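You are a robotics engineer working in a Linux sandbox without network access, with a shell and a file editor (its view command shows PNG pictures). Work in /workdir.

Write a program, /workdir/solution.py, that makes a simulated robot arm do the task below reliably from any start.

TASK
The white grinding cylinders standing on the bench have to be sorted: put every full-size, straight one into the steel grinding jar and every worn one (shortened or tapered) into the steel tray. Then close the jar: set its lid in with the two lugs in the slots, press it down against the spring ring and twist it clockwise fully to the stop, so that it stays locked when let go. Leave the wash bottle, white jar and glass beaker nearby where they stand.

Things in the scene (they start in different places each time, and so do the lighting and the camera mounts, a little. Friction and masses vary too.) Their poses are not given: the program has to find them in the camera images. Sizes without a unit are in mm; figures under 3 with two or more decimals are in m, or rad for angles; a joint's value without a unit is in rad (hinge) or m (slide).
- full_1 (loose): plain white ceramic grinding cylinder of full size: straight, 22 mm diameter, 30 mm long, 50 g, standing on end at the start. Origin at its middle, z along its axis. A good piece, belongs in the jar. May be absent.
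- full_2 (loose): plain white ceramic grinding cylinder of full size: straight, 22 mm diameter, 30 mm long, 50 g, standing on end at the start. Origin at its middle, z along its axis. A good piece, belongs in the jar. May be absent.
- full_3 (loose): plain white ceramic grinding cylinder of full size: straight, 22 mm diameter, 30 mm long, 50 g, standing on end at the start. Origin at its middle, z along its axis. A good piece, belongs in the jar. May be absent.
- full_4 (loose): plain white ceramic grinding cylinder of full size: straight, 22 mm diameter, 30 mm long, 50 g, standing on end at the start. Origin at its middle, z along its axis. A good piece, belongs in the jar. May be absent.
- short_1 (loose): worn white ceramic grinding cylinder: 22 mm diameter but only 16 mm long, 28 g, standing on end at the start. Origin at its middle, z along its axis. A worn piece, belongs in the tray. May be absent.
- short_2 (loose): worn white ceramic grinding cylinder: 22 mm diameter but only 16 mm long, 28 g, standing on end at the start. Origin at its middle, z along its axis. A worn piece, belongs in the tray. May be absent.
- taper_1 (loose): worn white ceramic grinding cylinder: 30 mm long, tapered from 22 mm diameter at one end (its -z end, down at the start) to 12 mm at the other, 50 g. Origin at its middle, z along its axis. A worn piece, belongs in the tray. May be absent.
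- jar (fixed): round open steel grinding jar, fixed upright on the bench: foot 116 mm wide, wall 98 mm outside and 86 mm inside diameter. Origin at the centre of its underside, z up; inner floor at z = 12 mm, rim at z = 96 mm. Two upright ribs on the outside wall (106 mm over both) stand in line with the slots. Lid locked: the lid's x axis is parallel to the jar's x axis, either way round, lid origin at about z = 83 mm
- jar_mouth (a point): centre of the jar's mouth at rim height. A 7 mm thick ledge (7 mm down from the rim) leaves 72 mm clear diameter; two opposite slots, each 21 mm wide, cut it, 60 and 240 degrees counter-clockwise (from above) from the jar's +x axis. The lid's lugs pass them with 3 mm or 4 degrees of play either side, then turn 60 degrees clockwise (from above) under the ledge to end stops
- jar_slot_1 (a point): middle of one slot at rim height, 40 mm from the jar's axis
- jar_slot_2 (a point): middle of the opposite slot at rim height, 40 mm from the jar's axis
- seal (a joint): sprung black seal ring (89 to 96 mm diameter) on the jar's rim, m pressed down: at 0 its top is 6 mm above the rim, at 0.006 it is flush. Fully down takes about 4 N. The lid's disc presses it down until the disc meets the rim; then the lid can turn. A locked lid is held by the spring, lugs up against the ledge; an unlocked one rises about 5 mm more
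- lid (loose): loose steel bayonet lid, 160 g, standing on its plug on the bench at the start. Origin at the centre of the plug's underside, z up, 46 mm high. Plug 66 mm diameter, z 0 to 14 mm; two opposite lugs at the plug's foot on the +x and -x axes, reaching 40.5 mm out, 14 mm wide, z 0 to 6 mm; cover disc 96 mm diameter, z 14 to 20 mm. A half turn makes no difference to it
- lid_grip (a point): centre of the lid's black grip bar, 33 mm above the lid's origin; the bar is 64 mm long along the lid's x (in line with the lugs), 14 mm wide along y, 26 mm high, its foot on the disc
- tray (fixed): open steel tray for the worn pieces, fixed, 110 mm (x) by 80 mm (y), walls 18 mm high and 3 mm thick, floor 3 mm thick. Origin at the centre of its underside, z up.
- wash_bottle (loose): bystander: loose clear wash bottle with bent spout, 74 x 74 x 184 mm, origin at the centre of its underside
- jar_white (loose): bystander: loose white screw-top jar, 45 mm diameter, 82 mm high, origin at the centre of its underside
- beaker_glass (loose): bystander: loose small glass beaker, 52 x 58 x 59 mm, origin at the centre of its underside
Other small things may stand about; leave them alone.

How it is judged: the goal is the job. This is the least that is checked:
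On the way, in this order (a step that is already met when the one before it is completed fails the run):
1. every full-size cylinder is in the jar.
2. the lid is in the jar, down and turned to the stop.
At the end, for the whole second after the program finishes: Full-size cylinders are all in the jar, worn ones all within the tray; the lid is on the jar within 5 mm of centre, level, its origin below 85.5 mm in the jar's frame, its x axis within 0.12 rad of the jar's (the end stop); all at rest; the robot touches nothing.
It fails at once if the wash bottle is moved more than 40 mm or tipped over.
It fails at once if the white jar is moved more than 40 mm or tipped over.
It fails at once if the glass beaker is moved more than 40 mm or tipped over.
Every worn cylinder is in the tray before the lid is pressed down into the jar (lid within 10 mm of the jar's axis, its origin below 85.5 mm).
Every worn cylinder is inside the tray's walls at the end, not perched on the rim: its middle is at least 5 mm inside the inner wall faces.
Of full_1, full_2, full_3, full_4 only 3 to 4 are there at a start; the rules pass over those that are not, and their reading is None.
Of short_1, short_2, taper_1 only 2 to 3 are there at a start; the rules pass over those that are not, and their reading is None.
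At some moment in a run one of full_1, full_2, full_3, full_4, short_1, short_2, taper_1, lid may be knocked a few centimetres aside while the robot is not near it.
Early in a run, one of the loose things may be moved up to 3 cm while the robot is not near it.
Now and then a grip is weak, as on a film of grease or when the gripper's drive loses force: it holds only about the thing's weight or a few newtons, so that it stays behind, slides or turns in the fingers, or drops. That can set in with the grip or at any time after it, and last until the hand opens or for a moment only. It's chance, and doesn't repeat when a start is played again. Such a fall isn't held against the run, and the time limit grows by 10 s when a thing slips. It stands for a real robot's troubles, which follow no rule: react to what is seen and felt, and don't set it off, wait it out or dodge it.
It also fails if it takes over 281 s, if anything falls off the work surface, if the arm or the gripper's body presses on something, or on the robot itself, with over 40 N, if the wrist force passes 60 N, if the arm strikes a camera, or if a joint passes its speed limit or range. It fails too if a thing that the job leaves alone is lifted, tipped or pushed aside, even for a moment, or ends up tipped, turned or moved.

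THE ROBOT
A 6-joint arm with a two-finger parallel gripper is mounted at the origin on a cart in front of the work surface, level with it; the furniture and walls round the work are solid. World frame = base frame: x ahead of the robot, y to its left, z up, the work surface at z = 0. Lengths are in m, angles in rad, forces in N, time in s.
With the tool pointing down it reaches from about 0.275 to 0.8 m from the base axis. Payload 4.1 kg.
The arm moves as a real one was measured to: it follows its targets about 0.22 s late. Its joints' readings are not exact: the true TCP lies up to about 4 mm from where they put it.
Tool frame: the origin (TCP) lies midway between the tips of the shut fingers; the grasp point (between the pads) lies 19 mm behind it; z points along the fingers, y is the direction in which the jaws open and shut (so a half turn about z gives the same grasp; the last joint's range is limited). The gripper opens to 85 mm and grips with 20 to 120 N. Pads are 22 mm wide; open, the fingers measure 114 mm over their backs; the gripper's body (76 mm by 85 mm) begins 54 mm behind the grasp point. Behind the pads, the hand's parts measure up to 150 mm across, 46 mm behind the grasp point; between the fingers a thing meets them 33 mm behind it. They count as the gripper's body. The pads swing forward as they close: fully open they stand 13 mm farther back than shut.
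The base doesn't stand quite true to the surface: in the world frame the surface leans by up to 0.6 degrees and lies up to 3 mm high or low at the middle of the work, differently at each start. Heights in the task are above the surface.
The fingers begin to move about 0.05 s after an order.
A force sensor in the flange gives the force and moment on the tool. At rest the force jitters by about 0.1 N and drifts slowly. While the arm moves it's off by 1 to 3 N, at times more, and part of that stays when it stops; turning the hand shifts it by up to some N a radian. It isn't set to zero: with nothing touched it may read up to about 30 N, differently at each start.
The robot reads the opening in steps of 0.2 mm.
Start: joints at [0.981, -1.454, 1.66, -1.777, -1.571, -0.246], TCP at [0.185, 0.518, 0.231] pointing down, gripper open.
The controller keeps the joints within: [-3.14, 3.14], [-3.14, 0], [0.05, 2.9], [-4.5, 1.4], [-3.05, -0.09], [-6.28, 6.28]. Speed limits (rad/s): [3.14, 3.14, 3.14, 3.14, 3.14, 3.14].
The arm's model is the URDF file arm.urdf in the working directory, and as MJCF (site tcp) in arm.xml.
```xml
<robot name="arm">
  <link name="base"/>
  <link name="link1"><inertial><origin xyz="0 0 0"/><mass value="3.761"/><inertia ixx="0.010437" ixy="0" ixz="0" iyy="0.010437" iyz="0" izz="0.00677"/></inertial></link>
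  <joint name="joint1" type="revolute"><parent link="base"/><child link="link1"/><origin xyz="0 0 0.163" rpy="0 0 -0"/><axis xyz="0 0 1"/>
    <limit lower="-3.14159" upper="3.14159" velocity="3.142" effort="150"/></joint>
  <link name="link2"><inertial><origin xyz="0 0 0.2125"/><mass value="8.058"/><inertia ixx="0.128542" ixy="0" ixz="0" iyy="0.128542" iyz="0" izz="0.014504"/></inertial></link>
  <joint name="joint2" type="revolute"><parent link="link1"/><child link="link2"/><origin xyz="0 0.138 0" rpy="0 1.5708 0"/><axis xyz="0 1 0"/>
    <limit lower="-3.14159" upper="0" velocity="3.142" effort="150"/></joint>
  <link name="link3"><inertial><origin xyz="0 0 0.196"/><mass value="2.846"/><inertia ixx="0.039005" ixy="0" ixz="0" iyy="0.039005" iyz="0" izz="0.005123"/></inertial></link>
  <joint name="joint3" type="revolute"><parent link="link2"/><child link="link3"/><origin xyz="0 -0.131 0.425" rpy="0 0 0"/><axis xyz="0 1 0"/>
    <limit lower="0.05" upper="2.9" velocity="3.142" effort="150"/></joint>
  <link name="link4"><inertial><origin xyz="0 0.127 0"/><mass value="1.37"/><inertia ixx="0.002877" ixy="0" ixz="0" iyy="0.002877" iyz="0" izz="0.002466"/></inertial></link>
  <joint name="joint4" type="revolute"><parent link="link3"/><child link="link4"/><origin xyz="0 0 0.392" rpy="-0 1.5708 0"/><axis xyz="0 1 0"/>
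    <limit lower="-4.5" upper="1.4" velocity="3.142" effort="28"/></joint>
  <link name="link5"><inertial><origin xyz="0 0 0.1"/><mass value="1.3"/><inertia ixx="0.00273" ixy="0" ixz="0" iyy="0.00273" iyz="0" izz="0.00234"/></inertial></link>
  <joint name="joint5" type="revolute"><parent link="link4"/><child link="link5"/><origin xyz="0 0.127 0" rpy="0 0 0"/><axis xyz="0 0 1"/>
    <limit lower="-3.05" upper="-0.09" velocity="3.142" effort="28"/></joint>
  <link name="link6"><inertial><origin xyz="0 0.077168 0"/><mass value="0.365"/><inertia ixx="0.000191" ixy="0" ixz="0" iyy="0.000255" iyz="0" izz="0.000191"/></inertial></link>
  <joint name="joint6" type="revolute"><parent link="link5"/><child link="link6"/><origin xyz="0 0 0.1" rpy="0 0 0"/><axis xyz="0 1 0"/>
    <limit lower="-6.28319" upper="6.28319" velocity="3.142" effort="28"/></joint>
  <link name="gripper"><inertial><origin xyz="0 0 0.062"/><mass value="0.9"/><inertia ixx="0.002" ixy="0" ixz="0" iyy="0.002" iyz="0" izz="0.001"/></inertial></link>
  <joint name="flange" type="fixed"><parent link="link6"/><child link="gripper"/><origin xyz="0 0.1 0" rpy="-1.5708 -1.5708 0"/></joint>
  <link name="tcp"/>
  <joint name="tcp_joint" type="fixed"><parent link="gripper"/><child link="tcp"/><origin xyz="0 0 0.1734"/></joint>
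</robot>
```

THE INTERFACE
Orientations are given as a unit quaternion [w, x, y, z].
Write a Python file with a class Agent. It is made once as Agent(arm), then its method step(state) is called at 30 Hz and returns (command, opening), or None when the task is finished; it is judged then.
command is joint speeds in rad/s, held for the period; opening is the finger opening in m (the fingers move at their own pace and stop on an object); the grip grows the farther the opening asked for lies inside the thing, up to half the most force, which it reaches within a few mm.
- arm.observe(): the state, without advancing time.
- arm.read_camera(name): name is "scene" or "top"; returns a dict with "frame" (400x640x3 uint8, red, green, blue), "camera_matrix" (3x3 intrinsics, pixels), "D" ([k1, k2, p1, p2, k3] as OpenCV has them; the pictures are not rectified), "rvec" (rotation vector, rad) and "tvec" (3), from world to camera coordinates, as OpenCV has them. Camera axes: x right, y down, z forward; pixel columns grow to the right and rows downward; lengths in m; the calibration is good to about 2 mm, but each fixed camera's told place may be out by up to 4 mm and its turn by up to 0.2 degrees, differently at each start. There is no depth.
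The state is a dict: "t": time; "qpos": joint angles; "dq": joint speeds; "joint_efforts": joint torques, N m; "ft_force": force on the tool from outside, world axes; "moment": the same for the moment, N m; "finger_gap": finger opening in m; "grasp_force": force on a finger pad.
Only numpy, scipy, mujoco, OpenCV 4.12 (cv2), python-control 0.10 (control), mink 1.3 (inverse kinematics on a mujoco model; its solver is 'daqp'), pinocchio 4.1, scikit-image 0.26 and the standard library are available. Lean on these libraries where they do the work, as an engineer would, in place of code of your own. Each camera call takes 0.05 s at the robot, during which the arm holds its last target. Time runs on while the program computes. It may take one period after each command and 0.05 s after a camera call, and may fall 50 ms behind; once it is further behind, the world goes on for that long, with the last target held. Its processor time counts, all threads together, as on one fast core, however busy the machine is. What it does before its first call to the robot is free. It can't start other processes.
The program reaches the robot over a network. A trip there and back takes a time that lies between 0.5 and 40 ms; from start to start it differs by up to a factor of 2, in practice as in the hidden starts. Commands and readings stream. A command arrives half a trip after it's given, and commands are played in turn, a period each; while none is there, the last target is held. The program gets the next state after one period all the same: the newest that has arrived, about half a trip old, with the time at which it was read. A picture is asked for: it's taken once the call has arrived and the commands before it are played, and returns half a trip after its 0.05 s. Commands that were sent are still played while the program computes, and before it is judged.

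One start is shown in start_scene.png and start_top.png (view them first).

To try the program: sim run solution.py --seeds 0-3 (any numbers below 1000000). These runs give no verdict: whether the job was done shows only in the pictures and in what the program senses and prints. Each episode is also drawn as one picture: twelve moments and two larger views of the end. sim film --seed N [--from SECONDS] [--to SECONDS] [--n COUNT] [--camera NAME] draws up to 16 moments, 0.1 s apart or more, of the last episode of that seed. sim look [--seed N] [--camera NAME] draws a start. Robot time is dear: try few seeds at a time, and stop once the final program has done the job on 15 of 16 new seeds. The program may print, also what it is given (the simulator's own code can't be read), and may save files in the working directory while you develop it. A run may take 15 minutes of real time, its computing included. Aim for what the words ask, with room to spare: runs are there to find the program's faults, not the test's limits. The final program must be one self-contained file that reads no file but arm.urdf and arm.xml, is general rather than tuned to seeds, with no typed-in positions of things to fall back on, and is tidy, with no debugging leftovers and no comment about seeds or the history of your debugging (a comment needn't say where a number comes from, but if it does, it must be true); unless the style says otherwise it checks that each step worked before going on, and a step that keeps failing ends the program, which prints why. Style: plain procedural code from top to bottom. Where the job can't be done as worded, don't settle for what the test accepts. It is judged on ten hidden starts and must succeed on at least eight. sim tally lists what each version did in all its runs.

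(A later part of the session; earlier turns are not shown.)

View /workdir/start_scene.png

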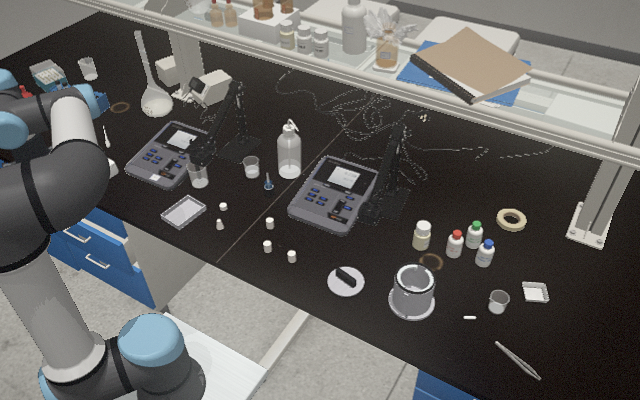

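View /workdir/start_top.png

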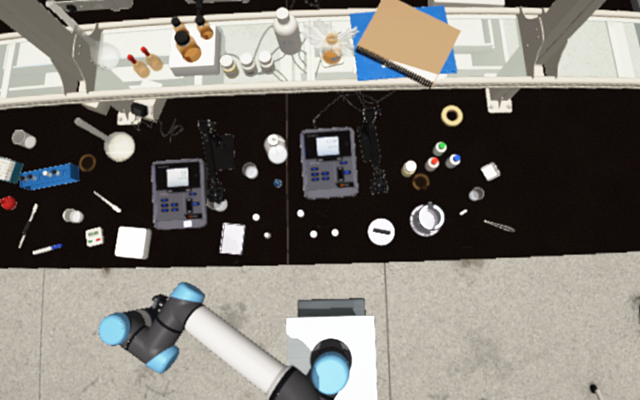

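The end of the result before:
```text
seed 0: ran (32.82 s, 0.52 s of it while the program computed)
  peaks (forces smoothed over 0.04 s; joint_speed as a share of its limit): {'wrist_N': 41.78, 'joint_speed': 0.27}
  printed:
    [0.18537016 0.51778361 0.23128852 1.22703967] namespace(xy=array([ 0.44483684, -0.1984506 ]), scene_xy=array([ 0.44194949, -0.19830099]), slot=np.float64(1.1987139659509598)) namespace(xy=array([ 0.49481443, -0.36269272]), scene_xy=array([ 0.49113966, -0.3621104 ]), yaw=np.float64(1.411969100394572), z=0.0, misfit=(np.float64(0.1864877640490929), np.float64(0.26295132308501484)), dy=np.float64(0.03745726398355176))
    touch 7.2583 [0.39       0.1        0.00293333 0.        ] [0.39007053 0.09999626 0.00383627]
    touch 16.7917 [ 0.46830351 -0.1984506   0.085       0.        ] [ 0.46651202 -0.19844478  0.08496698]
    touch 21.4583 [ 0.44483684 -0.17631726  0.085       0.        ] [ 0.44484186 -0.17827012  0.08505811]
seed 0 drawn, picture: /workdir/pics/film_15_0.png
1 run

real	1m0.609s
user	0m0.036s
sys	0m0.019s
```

```bash
cd /workdir; cat > pl.py <<'E'
import pickle,numpy as np,cv2
L,pics=pickle.load(open('exp.pkl','rb'))
np.set_printoptions(precision=2,suppress=True,linewidth=200)
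def show(a,b,k=1):
    for r in L[(L[:,0]>a)&(L[:,0]<b)][::k]: print('%.2f'%r[0],r[1:4]*1e3,r[5:8]*1e3,r[8:11]-L[0,8:11],r[11:14]-L[0,11:14],'%.1f %.1f'%(r[14]*1e3,r[15]))
    print()
show(0,7,8);show(7,8.2);show(16.6,17.5,2);show(21.3,22.1,2);show(29.4,31,2);show(31,33,6)
ims=[cv2.resize(np.hstack([p['scene']['frame'][100:340,130:470],p['top']['frame'][110:350,170:450]])[...,::-1],None,fx=2.5,fy=2.5,interpolation=cv2.INTER_CUBIC) for p in pics]
cv2.imwrite('pics/o.png',np.vstack(ims))
E
python3 pl.py
```

View /workdir/pics/o.png

View /workdir/pics/film_15_0.png

```text
0.72 [185.41 517.71 231.27] [185.36 517.79 231.28] [ 0.03 -0.06 -0.02] [-0. -0. -0.] 85.4 0.0
0.99 [189.3  509.76 229.25] [185.75 517.04 231.1 ] [ 0.18  0.4  -0.08] [ 0.02  0.02 -0.  ] 52.8 0.0
1.26 [204.45 478.82 221.38] [191.13 506.2  228.35] [-0.32  0.59  0.24] [0.04 0.02 0.01] 11.1 0.0
1.52 [232.44 421.69 206.84] [207.92 472.93 220.01] [-0.31  0.9   0.47] [ 0.03  0.03 -0.01] 0.0 0.0
1.79 [269.88 345.24 187.39] [237.29 414.73 205.39] [ 0.32  0.55 -0.58] [ 0. -0. -0.] 0.0 0.0
2.06 [310.49 262.34 166.3 ] [275.39 338.74 186.11] [ 2.08 -0.77 -0.1 ] [-0.08  0.01  0.01] 0.0 0.0
2.33 [347.05 187.68 147.31] [315.24 257.78 165.22] [ 3.12 -1.22  0.12] [-0.17 -0.01  0.02] 0.0 0.0
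2.59 [373.54 133.61 133.55] [349.96 185.78 146.72] [ 2.93 -3.01 -0.3 ] [-0.21 -0.    0.03] 0.0 0.0
2.86 [387.07 105.98 126.52] [374.3  134.04 133.56] [ 3.72 -4.03 -0.08] [-0.25  0.02  0.03] 0.0 0.0
3.12 [390.   100.01 125.  ] [386.49 107.63 126.9 ] [ 4.07 -4.17 -0.67] [-0.28  0.03  0.04] 0.0 0.0
3.39 [390.   100.   118.93] [389.62 100.84 124.98] [ 3.62 -4.02  0.24] [-0.22  0.05  0.04] 0.0 0.0
3.66 [390.   100.    85.83] [390.2  100.06 114.77] [ 3.72 -4.31  0.09] [-0.22  0.04  0.03] 0.0 0.0
3.92 [390.   100.    40.55] [390.63  99.97  80.87] [ 3.32 -3.63 -0.06] [-0.19  0.06  0.05] 0.0 0.0
4.19 [390.   100.    14.43] [390.54  99.95  39.27] [ 4.08 -4.48 -0.38] [-0.2   0.04  0.04] 0.0 0.0
4.46 [390. 100.  12.] [390.05  99.99  16.52] [ 4.28 -3.97 -0.39] [-0.21  0.05  0.04] 0.0 0.0
4.72 [390. 100.  12.] [390.03 100.    12.44] [ 3.83 -3.96  0.08] [-0.2   0.06  0.05] 0.0 0.0
4.99 [390.   100.    11.87] [390.   100.01  12.04] [ 3.8  -4.2   0.08] [-0.21  0.07  0.04] 0.0 0.0
5.26 [390.  100.   10.8] [390.03 100.    11.7 ] [ 3.64 -4.27  0.21] [-0.21  0.06  0.03] 0.0 0.0
5.53 [390.   100.     9.73] [390.02 100.01  10.72] [ 3.74 -4.38  0.07] [-0.22  0.07  0.05] 0.0 0.0
5.79 [390.   100.     8.67] [390.   100.02   9.66] [ 3.96 -4.35  0.21] [-0.2   0.03  0.03] 0.0 0.0
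6.06 [390.  100.    7.6] [390.02 100.01   8.6 ] [ 3.96 -3.95 -0.05] [-0.22  0.05  0.05] 0.0 0.0
6.33 [390.   100.     6.53] [390.06  99.99   7.56] [ 3.97 -4.08 -0.05] [-0.19  0.04  0.05] 0.0 0.0
6.59 [390.   100.     5.47] [390.03 100.01   6.47] [ 3.94 -3.83 -0.11] [-0.2   0.03  0.04] 0.0 0.0
6.86 [390.  100.    4.4] [390.03 100.     5.41] [ 3.6  -3.72 -0.09] [-0.19  0.05  0.04] 0.0 0.0

7.03 [390.   100.     3.73] [390.02 100.01   4.74] [ 3.79 -3.82 -0.23] [-0.2   0.06  0.06] 0.0 0.0
7.06 [390.  100.    3.6] [390.02 100.02   4.6 ] [ 3.68 -3.77 -0.07] [-0.19  0.05  0.03] 0.0 0.0
7.09 [390.   100.     3.47] [390.01  99.99   4.47] [ 3.46 -3.59 -0.07] [-0.19  0.06  0.05] 0.0 0.0
7.12 [390.   100.     3.33] [390.02 100.     4.35] [ 3.54 -3.8   0.12] [-0.19  0.06  0.05] 0.0 0.0
7.16 [390.  100.    3.2] [390.03  99.98   4.21] [ 3.72 -3.55  0.28] [-0.2   0.07  0.03] 0.0 0.0
7.19 [390.   100.     3.07] [390.01 100.02   4.06] [ 3.83 -3.62  0.18] [-0.19  0.07  0.04] 0.0 0.0
7.22 [390.   100.     2.93] [390.02 100.     3.93] [ 3.74 -3.59  0.03] [-0.18  0.08  0.05] 0.0 0.0
7.26 [390.   100.     2.93] [390.07 100.     3.84] [ 0.57 -3.6   7.23] [-0.18  0.9   0.05] 0.0 3.7
7.29 [390.   100.     2.93] [390.07 100.01   3.79] [-3.11 -3.41 14.42] [-0.17  1.93  0.05] 0.0 7.3
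7.33 [390.   100.     2.93] [390.08  99.99   3.73] [-5.55 -3.63 20.01] [-0.17  2.68  0.03] 0.0 10.0
7.36 [390.   100.     2.93] [390.1   99.99   3.71] [-7.92 -3.82 24.33] [-0.19  3.3   0.04] 0.0 12.2
7.39 [390.   100.     2.93] [390.11 100.     3.7 ] [-9.75 -3.82 27.85] [-0.18  3.77  0.04] 0.0 13.9
7.42 [390.   100.     2.93] [390.11  99.99   3.67] [-11.07  -3.84  30.02] [-0.2   4.13  0.04] 0.0 15.2
7.46 [390.   100.     2.93] [390.12 100.     3.68] [-12.09  -3.91  32.15] [-0.21  4.39  0.04] 0.0 16.1
7.49 [390.   100.     2.93] [390.14 100.01   3.69] [-12.7   -3.93  33.43] [-0.23  4.6   0.04] 0.0 16.8
7.53 [390.   100.     2.93] [390.14 100.     3.65] [-13.19  -3.99  34.36] [-0.23  4.75  0.06] 0.0 17.3
7.56 [390.   100.     2.93] [390.15  99.97   3.66] [-13.51  -4.07  35.18] [-0.22  4.87  0.04] 0.0 17.6
7.59 [390.   100.     2.93] [390.12 100.01   3.63] [-13.89  -3.98  35.72] [-0.24  4.94  0.04] 0.0 17.9
7.62 [390.   100.     2.93] [390.12  99.99   3.64] [-14.18  -3.94  35.91] [-0.23  5.    0.04] 0.0 18.1
7.66 [390.   100.     2.93] [390.13 100.01   3.63] [-14.25  -3.85  36.38] [-0.24  5.05  0.04] 0.0 18.3
7.69 [390.   100.     2.93] [390.15 100.01   3.65] [-14.12  -3.84  36.61] [-0.23  5.07  0.03] 0.0 18.4
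7.72 [390.   100.     2.93] [390.16 100.     3.64] [-14.58  -4.1   36.83] [-0.24  5.1   0.03] 0.0 18.5
7.76 [390.   100.     2.93] [390.13 100.01   3.63] [-14.5   -3.89  36.82] [-0.23  5.13  0.04] 0.0 18.5
7.79 [390.   100.     2.93] [390.13 100.     3.63] [-14.53  -3.96  36.85] [-0.23  5.14  0.04] 0.0 18.6
7.83 [390.   100.     2.93] [390.12 100.02   3.64] [-14.65  -4.    37.02] [-0.23  5.15  0.04] 0.0 18.6
7.86 [390.   100.     2.93] [390.14 100.     3.64] [-14.71  -4.06  37.08] [-0.23  5.14  0.03] 0.0 18.6
7.89 [390.   100.     2.93] [390.13  99.99   3.63] [-14.59  -4.04  37.16] [-0.25  5.17  0.04] 0.0 18.6
7.92 [390.   100.     2.93] [390.15  99.98   3.64] [-14.68  -3.97  37.26] [-0.25  5.16  0.04] 0.0 18.7
7.96 [390.   100.     2.95] [390.14 100.     3.64] [-14.73  -4.04  37.23] [-0.23  5.17  0.04] 0.0 18.7
7.99 [390.   100.     3.04] [390.17 100.     3.66] [-14.68  -4.09  37.14] [-0.23  5.17  0.04] 0.0 18.7
8.03 [390.   100.     3.26] [390.15 100.01   3.65] [-14.65  -4.14  37.26] [-0.25  5.17  0.04] 0.0 18.7
8.06 [390.   100.     3.63] [390.16  99.97   3.65] [-14.54  -4.    36.95] [-0.24  5.15  0.05] 0.0 18.6
8.09 [390.   100.     4.16] [390.17  99.99   3.67] [-14.24  -3.84  36.28] [-0.24  5.05  0.05] 0.0 18.2
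8.12 [390.   100.     4.84] [390.14  99.99   3.67] [-13.12  -3.94  33.73] [-0.25  4.74  0.05] 0.0 16.9
8.16 [390.   100.     5.64] [390.11 100.01   3.69] [-10.68  -4.03  28.59] [-0.25  4.07  0.05] 0.0 14.4
8.19 [390.   100.     6.53] [390.06 100.02   3.74] [-6.84 -3.93 20.25] [-0.26  3.04  0.04] 0.0 10.1

16.62 [ 467.24 -198.45   85.  ] [ 465.28 -198.46   85.03] [ 3.63 -3.76 -0.3 ] [-0.21  0.05  0.05] 0.0 0.0
16.69 [ 467.77 -198.45   85.  ] [ 465.79 -198.45   84.99] [ 3.3  -3.57 -0.36] [-0.2   0.06  0.05] 0.0 0.0
16.76 [ 468.3  -198.45   85.  ] [ 466.33 -198.46   85.01] [ 3.46 -3.54 -0.36] [-0.21  0.08  0.05] 0.0 0.0
16.82 [ 468.3  -198.45   85.  ] [ 466.62 -198.43   84.94] [-2.77 -3.    3.5 ] [0.06 1.74 0.1 ] 0.0 3.0
16.89 [ 468.3  -198.45   85.  ] [ 466.81 -198.49   84.94] [-8.51 -2.25  7.46] [0.31 3.26 0.16] 0.0 5.7
16.96 [ 468.3  -198.45   85.  ] [ 466.88 -198.47   84.9 ] [-12.74  -1.67   9.88] [0.49 4.28 0.19] 0.0 7.6
17.02 [ 468.3  -198.45   85.  ] [ 466.96 -198.48   84.89] [-15.12  -1.33  11.5 ] [0.6  4.89 0.2 ] 0.0 8.7
17.09 [ 468.3  -198.45   85.  ] [ 466.98 -198.48   84.89] [-16.34  -1.04  12.45] [0.68 5.23 0.19] 0.0 9.4
17.16 [ 468.3  -198.45   85.  ] [ 466.99 -198.5    84.89] [-17.19  -0.9   12.78] [0.7  5.41 0.21] 0.0 9.7
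17.23 [ 468.3  -198.45   85.  ] [ 467.01 -198.5    84.9 ] [-17.49  -0.95  12.93] [0.71 5.53 0.19] 0.0 9.9
17.29 [ 468.3  -198.45   85.  ] [ 467.02 -198.47   84.89] [-17.75  -1.06  13.06] [0.73 5.58 0.2 ] 0.0 10.0
17.36 [ 468.3  -198.45   85.  ] [ 467.01 -198.49   84.86] [-17.97  -0.88  13.06] [0.73 5.6  0.2 ] 0.0 10.1
17.43 [ 468.3  -198.45   85.  ] [ 467.01 -198.46   84.87] [-17.97  -0.81  13.12] [0.75 5.63 0.21] 0.0 10.1
17.49 [ 468.27 -198.45   85.  ] [ 467.03 -198.47   84.9 ] [-17.99  -0.86  13.15] [0.74 5.64 0.21] 0.0 10.1

21.32 [ 444.84 -177.12   85.  ] [ 444.84 -179.11   84.98] [ 3.81 -4.03 -0.05] [-0.21  0.06  0.04] 0.0 0.0
21.39 [ 444.84 -176.58   85.  ] [ 444.86 -178.61   85.03] [ 3.73 -4.42  0.26] [-0.33  0.07  0.04] -0.0 0.2
21.46 [ 444.84 -176.32   85.  ] [ 444.84 -178.27   85.06] [ 3.89 -7.87 -1.4 ] [-1.32  0.02  0.06] -0.0 2.1
21.52 [ 444.84 -176.32   85.  ] [ 444.85 -178.06   85.14] [  4.39 -11.61  -3.22] [-2.34 -0.11  0.08] -0.0 4.0
21.59 [ 444.84 -176.32   85.  ] [ 444.83 -177.93   85.18] [  5.06 -15.09  -5.08] [-3.16 -0.24  0.09] -0.0 5.5
21.66 [ 444.84 -176.32   85.  ] [ 444.81 -177.83   85.19] [  5.34 -16.75  -6.12] [-3.66 -0.35  0.09] -0.0 6.5
21.73 [ 444.84 -176.32   85.  ] [ 444.82 -177.79   85.2 ] [  5.69 -17.92  -6.42] [-3.94 -0.4   0.09] -0.0 7.0
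21.79 [ 444.84 -176.32   85.  ] [ 444.81 -177.75   85.17] [  5.79 -18.29  -6.84] [-4.09 -0.43  0.1 ] -0.0 7.3
21.86 [ 444.84 -176.32   85.  ] [ 444.8  -177.76   85.19] [  5.83 -18.94  -6.95] [-4.18 -0.47  0.09] -0.0 7.4
21.93 [ 444.84 -176.32   85.  ] [ 444.82 -177.74   85.18] [  5.78 -18.86  -6.99] [-4.23 -0.46  0.09] -0.0 7.5
21.99 [ 444.84 -176.32   85.  ] [ 444.79 -177.74   85.19] [  5.97 -19.08  -7.01] [-4.25 -0.47  0.1 ] -0.0 7.6
22.06 [ 444.84 -176.32   85.  ] [ 444.81 -177.74   85.18] [  5.88 -18.96  -6.99] [-4.26 -0.46  0.1 ] -0.0 7.6

29.43 [539.15 182.79   8.  ] [539.37 182.81   8.28] [ 3.74 -3.97  3.65] [-0.24  0.15  0.04] 16.3 58.0
29.50 [539.15 182.79   8.  ] [539.38 182.82   8.28] [ 3.84 -3.67  3.71] [-0.23  0.14  0.03] 16.3 58.0
29.57 [539.15 182.79   8.  ] [539.38 182.8    8.27] [ 3.78 -4.06  3.54] [-0.24  0.15  0.03] 16.3 58.0
29.63 [539.15 182.79   8.  ] [539.37 182.8    8.27] [ 3.76 -3.99  3.56] [-0.23  0.15  0.03] 16.3 58.0
29.70 [539.15 182.79   8.  ] [539.38 182.8    8.27] [ 3.86 -3.91  3.45] [-0.23  0.14  0.04] 16.3 58.0
29.77 [539.15 182.79   8.  ] [539.38 182.8    8.26] [ 3.89 -3.9   3.46] [-0.24  0.14  0.04] 16.3 58.0
29.83 [539.15 182.79   8.14] [539.38 182.83   8.28] [ 3.69 -3.93  3.46] [-0.24  0.14  0.01] 16.3 58.0
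29.90 [539.15 182.79   9.  ] [539.36 182.84   8.27] [ 3.81 -3.8   3.45] [-0.23  0.14  0.03] 16.3 58.0
29.97 [539.15 182.79  11.01] [539.37 182.82   8.32] [ 4.69 -3.59  1.97] [-0.2  -0.06  0.04] 16.3 57.9
30.03 [539.15 182.79  14.34] [539.17 182.81   8.43] [ 4.15 -4.02 -0.66] [-0.2   0.05  0.04] 16.3 57.7
30.10 [539.15 182.79  18.91] [539.07 182.79   9.16] [ 4.   -4.19 -0.48] [-0.2   0.05  0.05] 16.3 57.7
30.17 [539.15 182.79  24.51] [539.07 182.77  10.82] [ 4.43 -3.95 -0.83] [-0.19  0.04  0.04] 16.3 57.7
30.23 [539.15 182.79  30.76] [539.04 182.8   13.5 ] [ 3.95 -3.86 -1.32] [-0.19  0.04  0.06] 16.3 57.7
30.30 [539.15 182.79  37.24] [539.09 182.8   17.25] [ 4.48 -4.09 -1.23] [-0.2   0.03  0.03] 16.3 57.7
30.37 [539.15 182.79  43.49] [539.1  182.79  21.89] [ 4.17 -3.91 -1.49] [-0.21  0.03  0.04] 16.3 57.8
30.43 [539.15 182.79  49.09] [539.17 182.81  27.35] [ 4.2  -4.89 -1.04] [-0.2   0.04  0.03] 16.3 57.8
30.50 [539.15 182.79  53.66] [539.21 182.81  33.12] [ 4.06 -3.76 -0.97] [-0.2   0.04  0.05] 16.3 57.8
30.57 [539.15 182.79  56.99] [539.24 182.85  38.96] [ 3.8  -4.67 -0.62] [-0.21  0.04  0.05] 16.3 57.8
30.63 [539.15 182.79  59.  ] [539.29 182.82  44.42] [ 3.26 -4.23 -0.93] [-0.2   0.07  0.03] 16.3 57.8
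30.70 [539.15 182.79  59.86] [539.32 182.81  49.2 ] [ 3.87 -3.68 -0.28] [-0.21  0.03  0.05] 16.3 57.8
30.77 [539.15 182.79  60.  ] [539.32 182.81  53.05] [ 3.4  -3.75 -0.31] [-0.21  0.06  0.06] 16.3 57.8
30.83 [539.15 182.79  60.  ] [539.28 182.81  55.8 ] [ 4.41 -3.8  -0.13] [-0.19  0.04  0.04] 16.3 57.8
30.90 [539.15 182.79  60.  ] [539.24 182.8   57.59] [ 3.8  -4.2  -0.23] [-0.2   0.05  0.05] 16.3 57.8
30.97 [539.15 182.79  60.  ] [539.22 182.8   58.64] [ 3.63 -4.05 -0.65] [-0.21  0.05  0.06] 16.3 57.8

31.03 [539.15 182.79  60.  ] [539.14 182.84  59.21] [ 3.75 -4.3  -0.75] [-0.22  0.05  0.04] 16.3 57.8
31.23 [539.15 182.79  60.  ] [539.15 182.79  59.84] [ 4.24 -3.9  -0.78] [-0.22  0.06  0.03] 16.3 57.8
```

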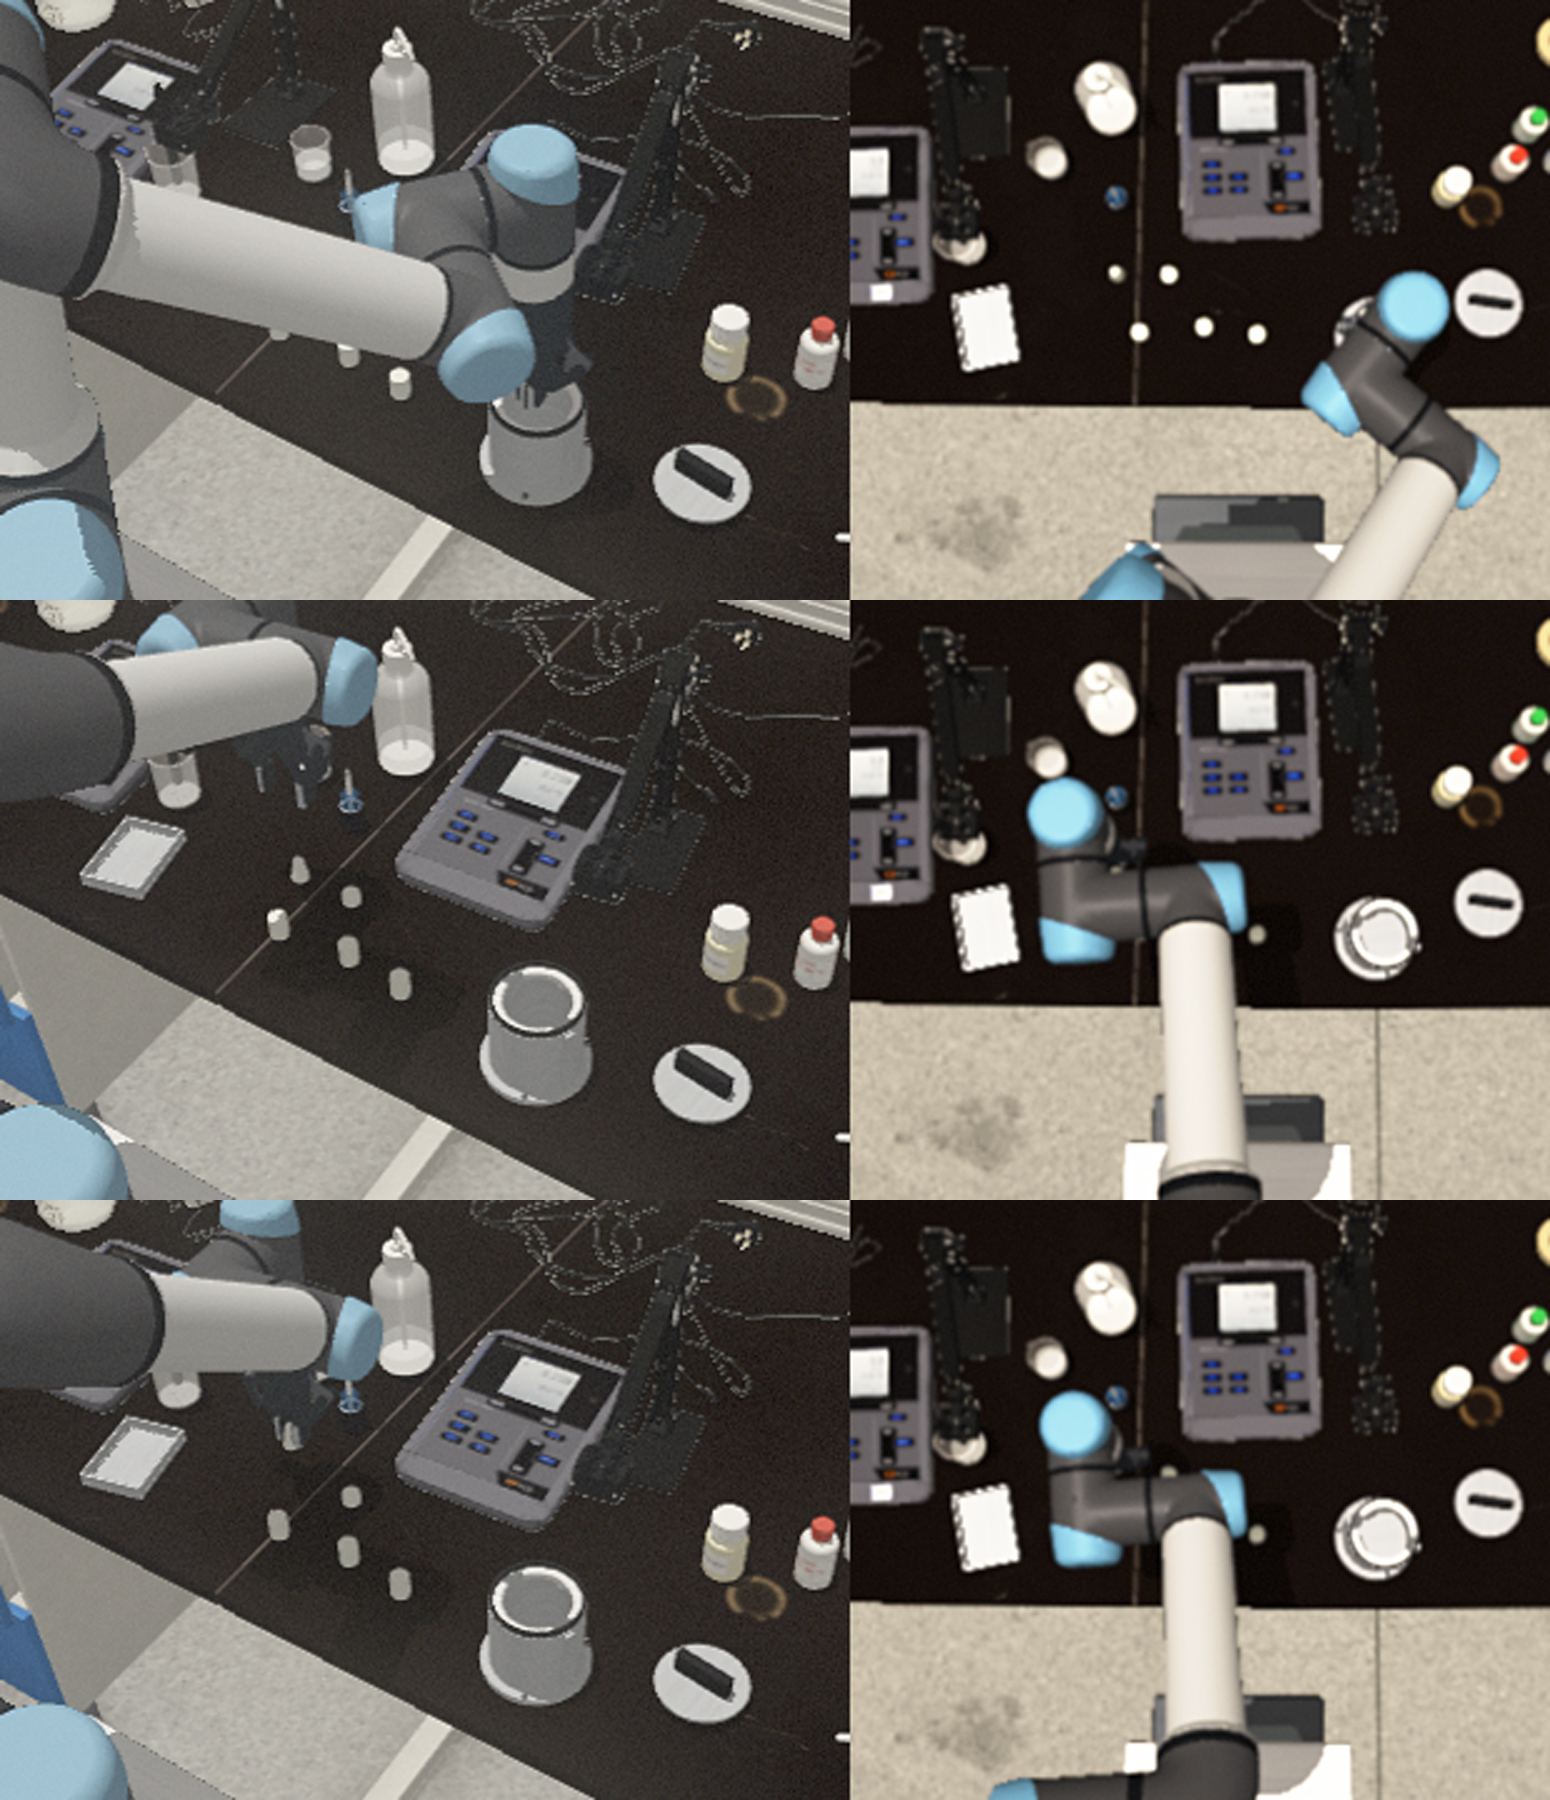

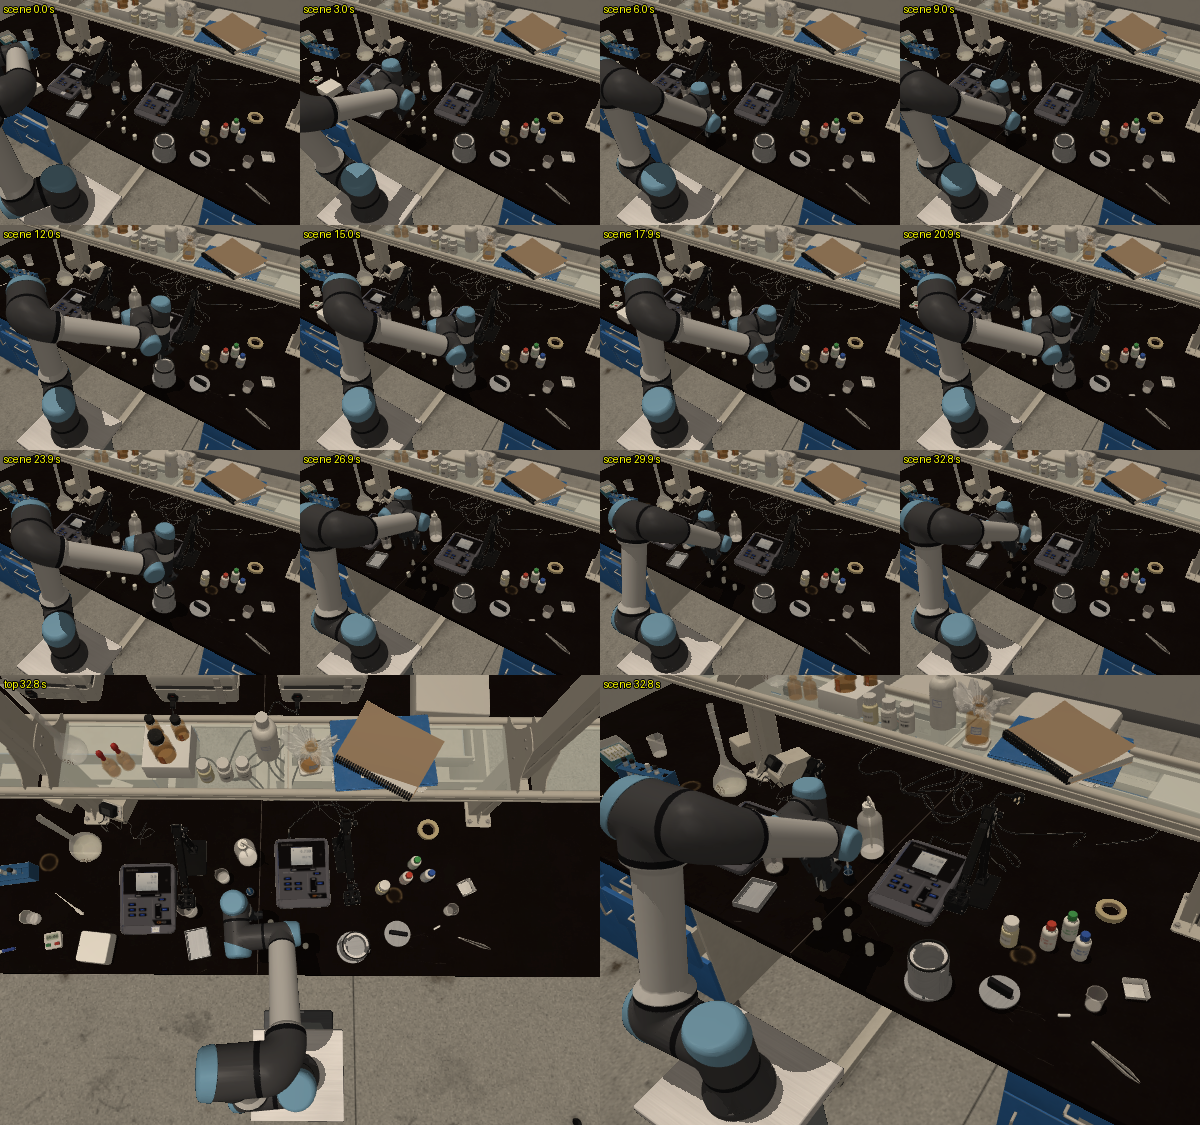

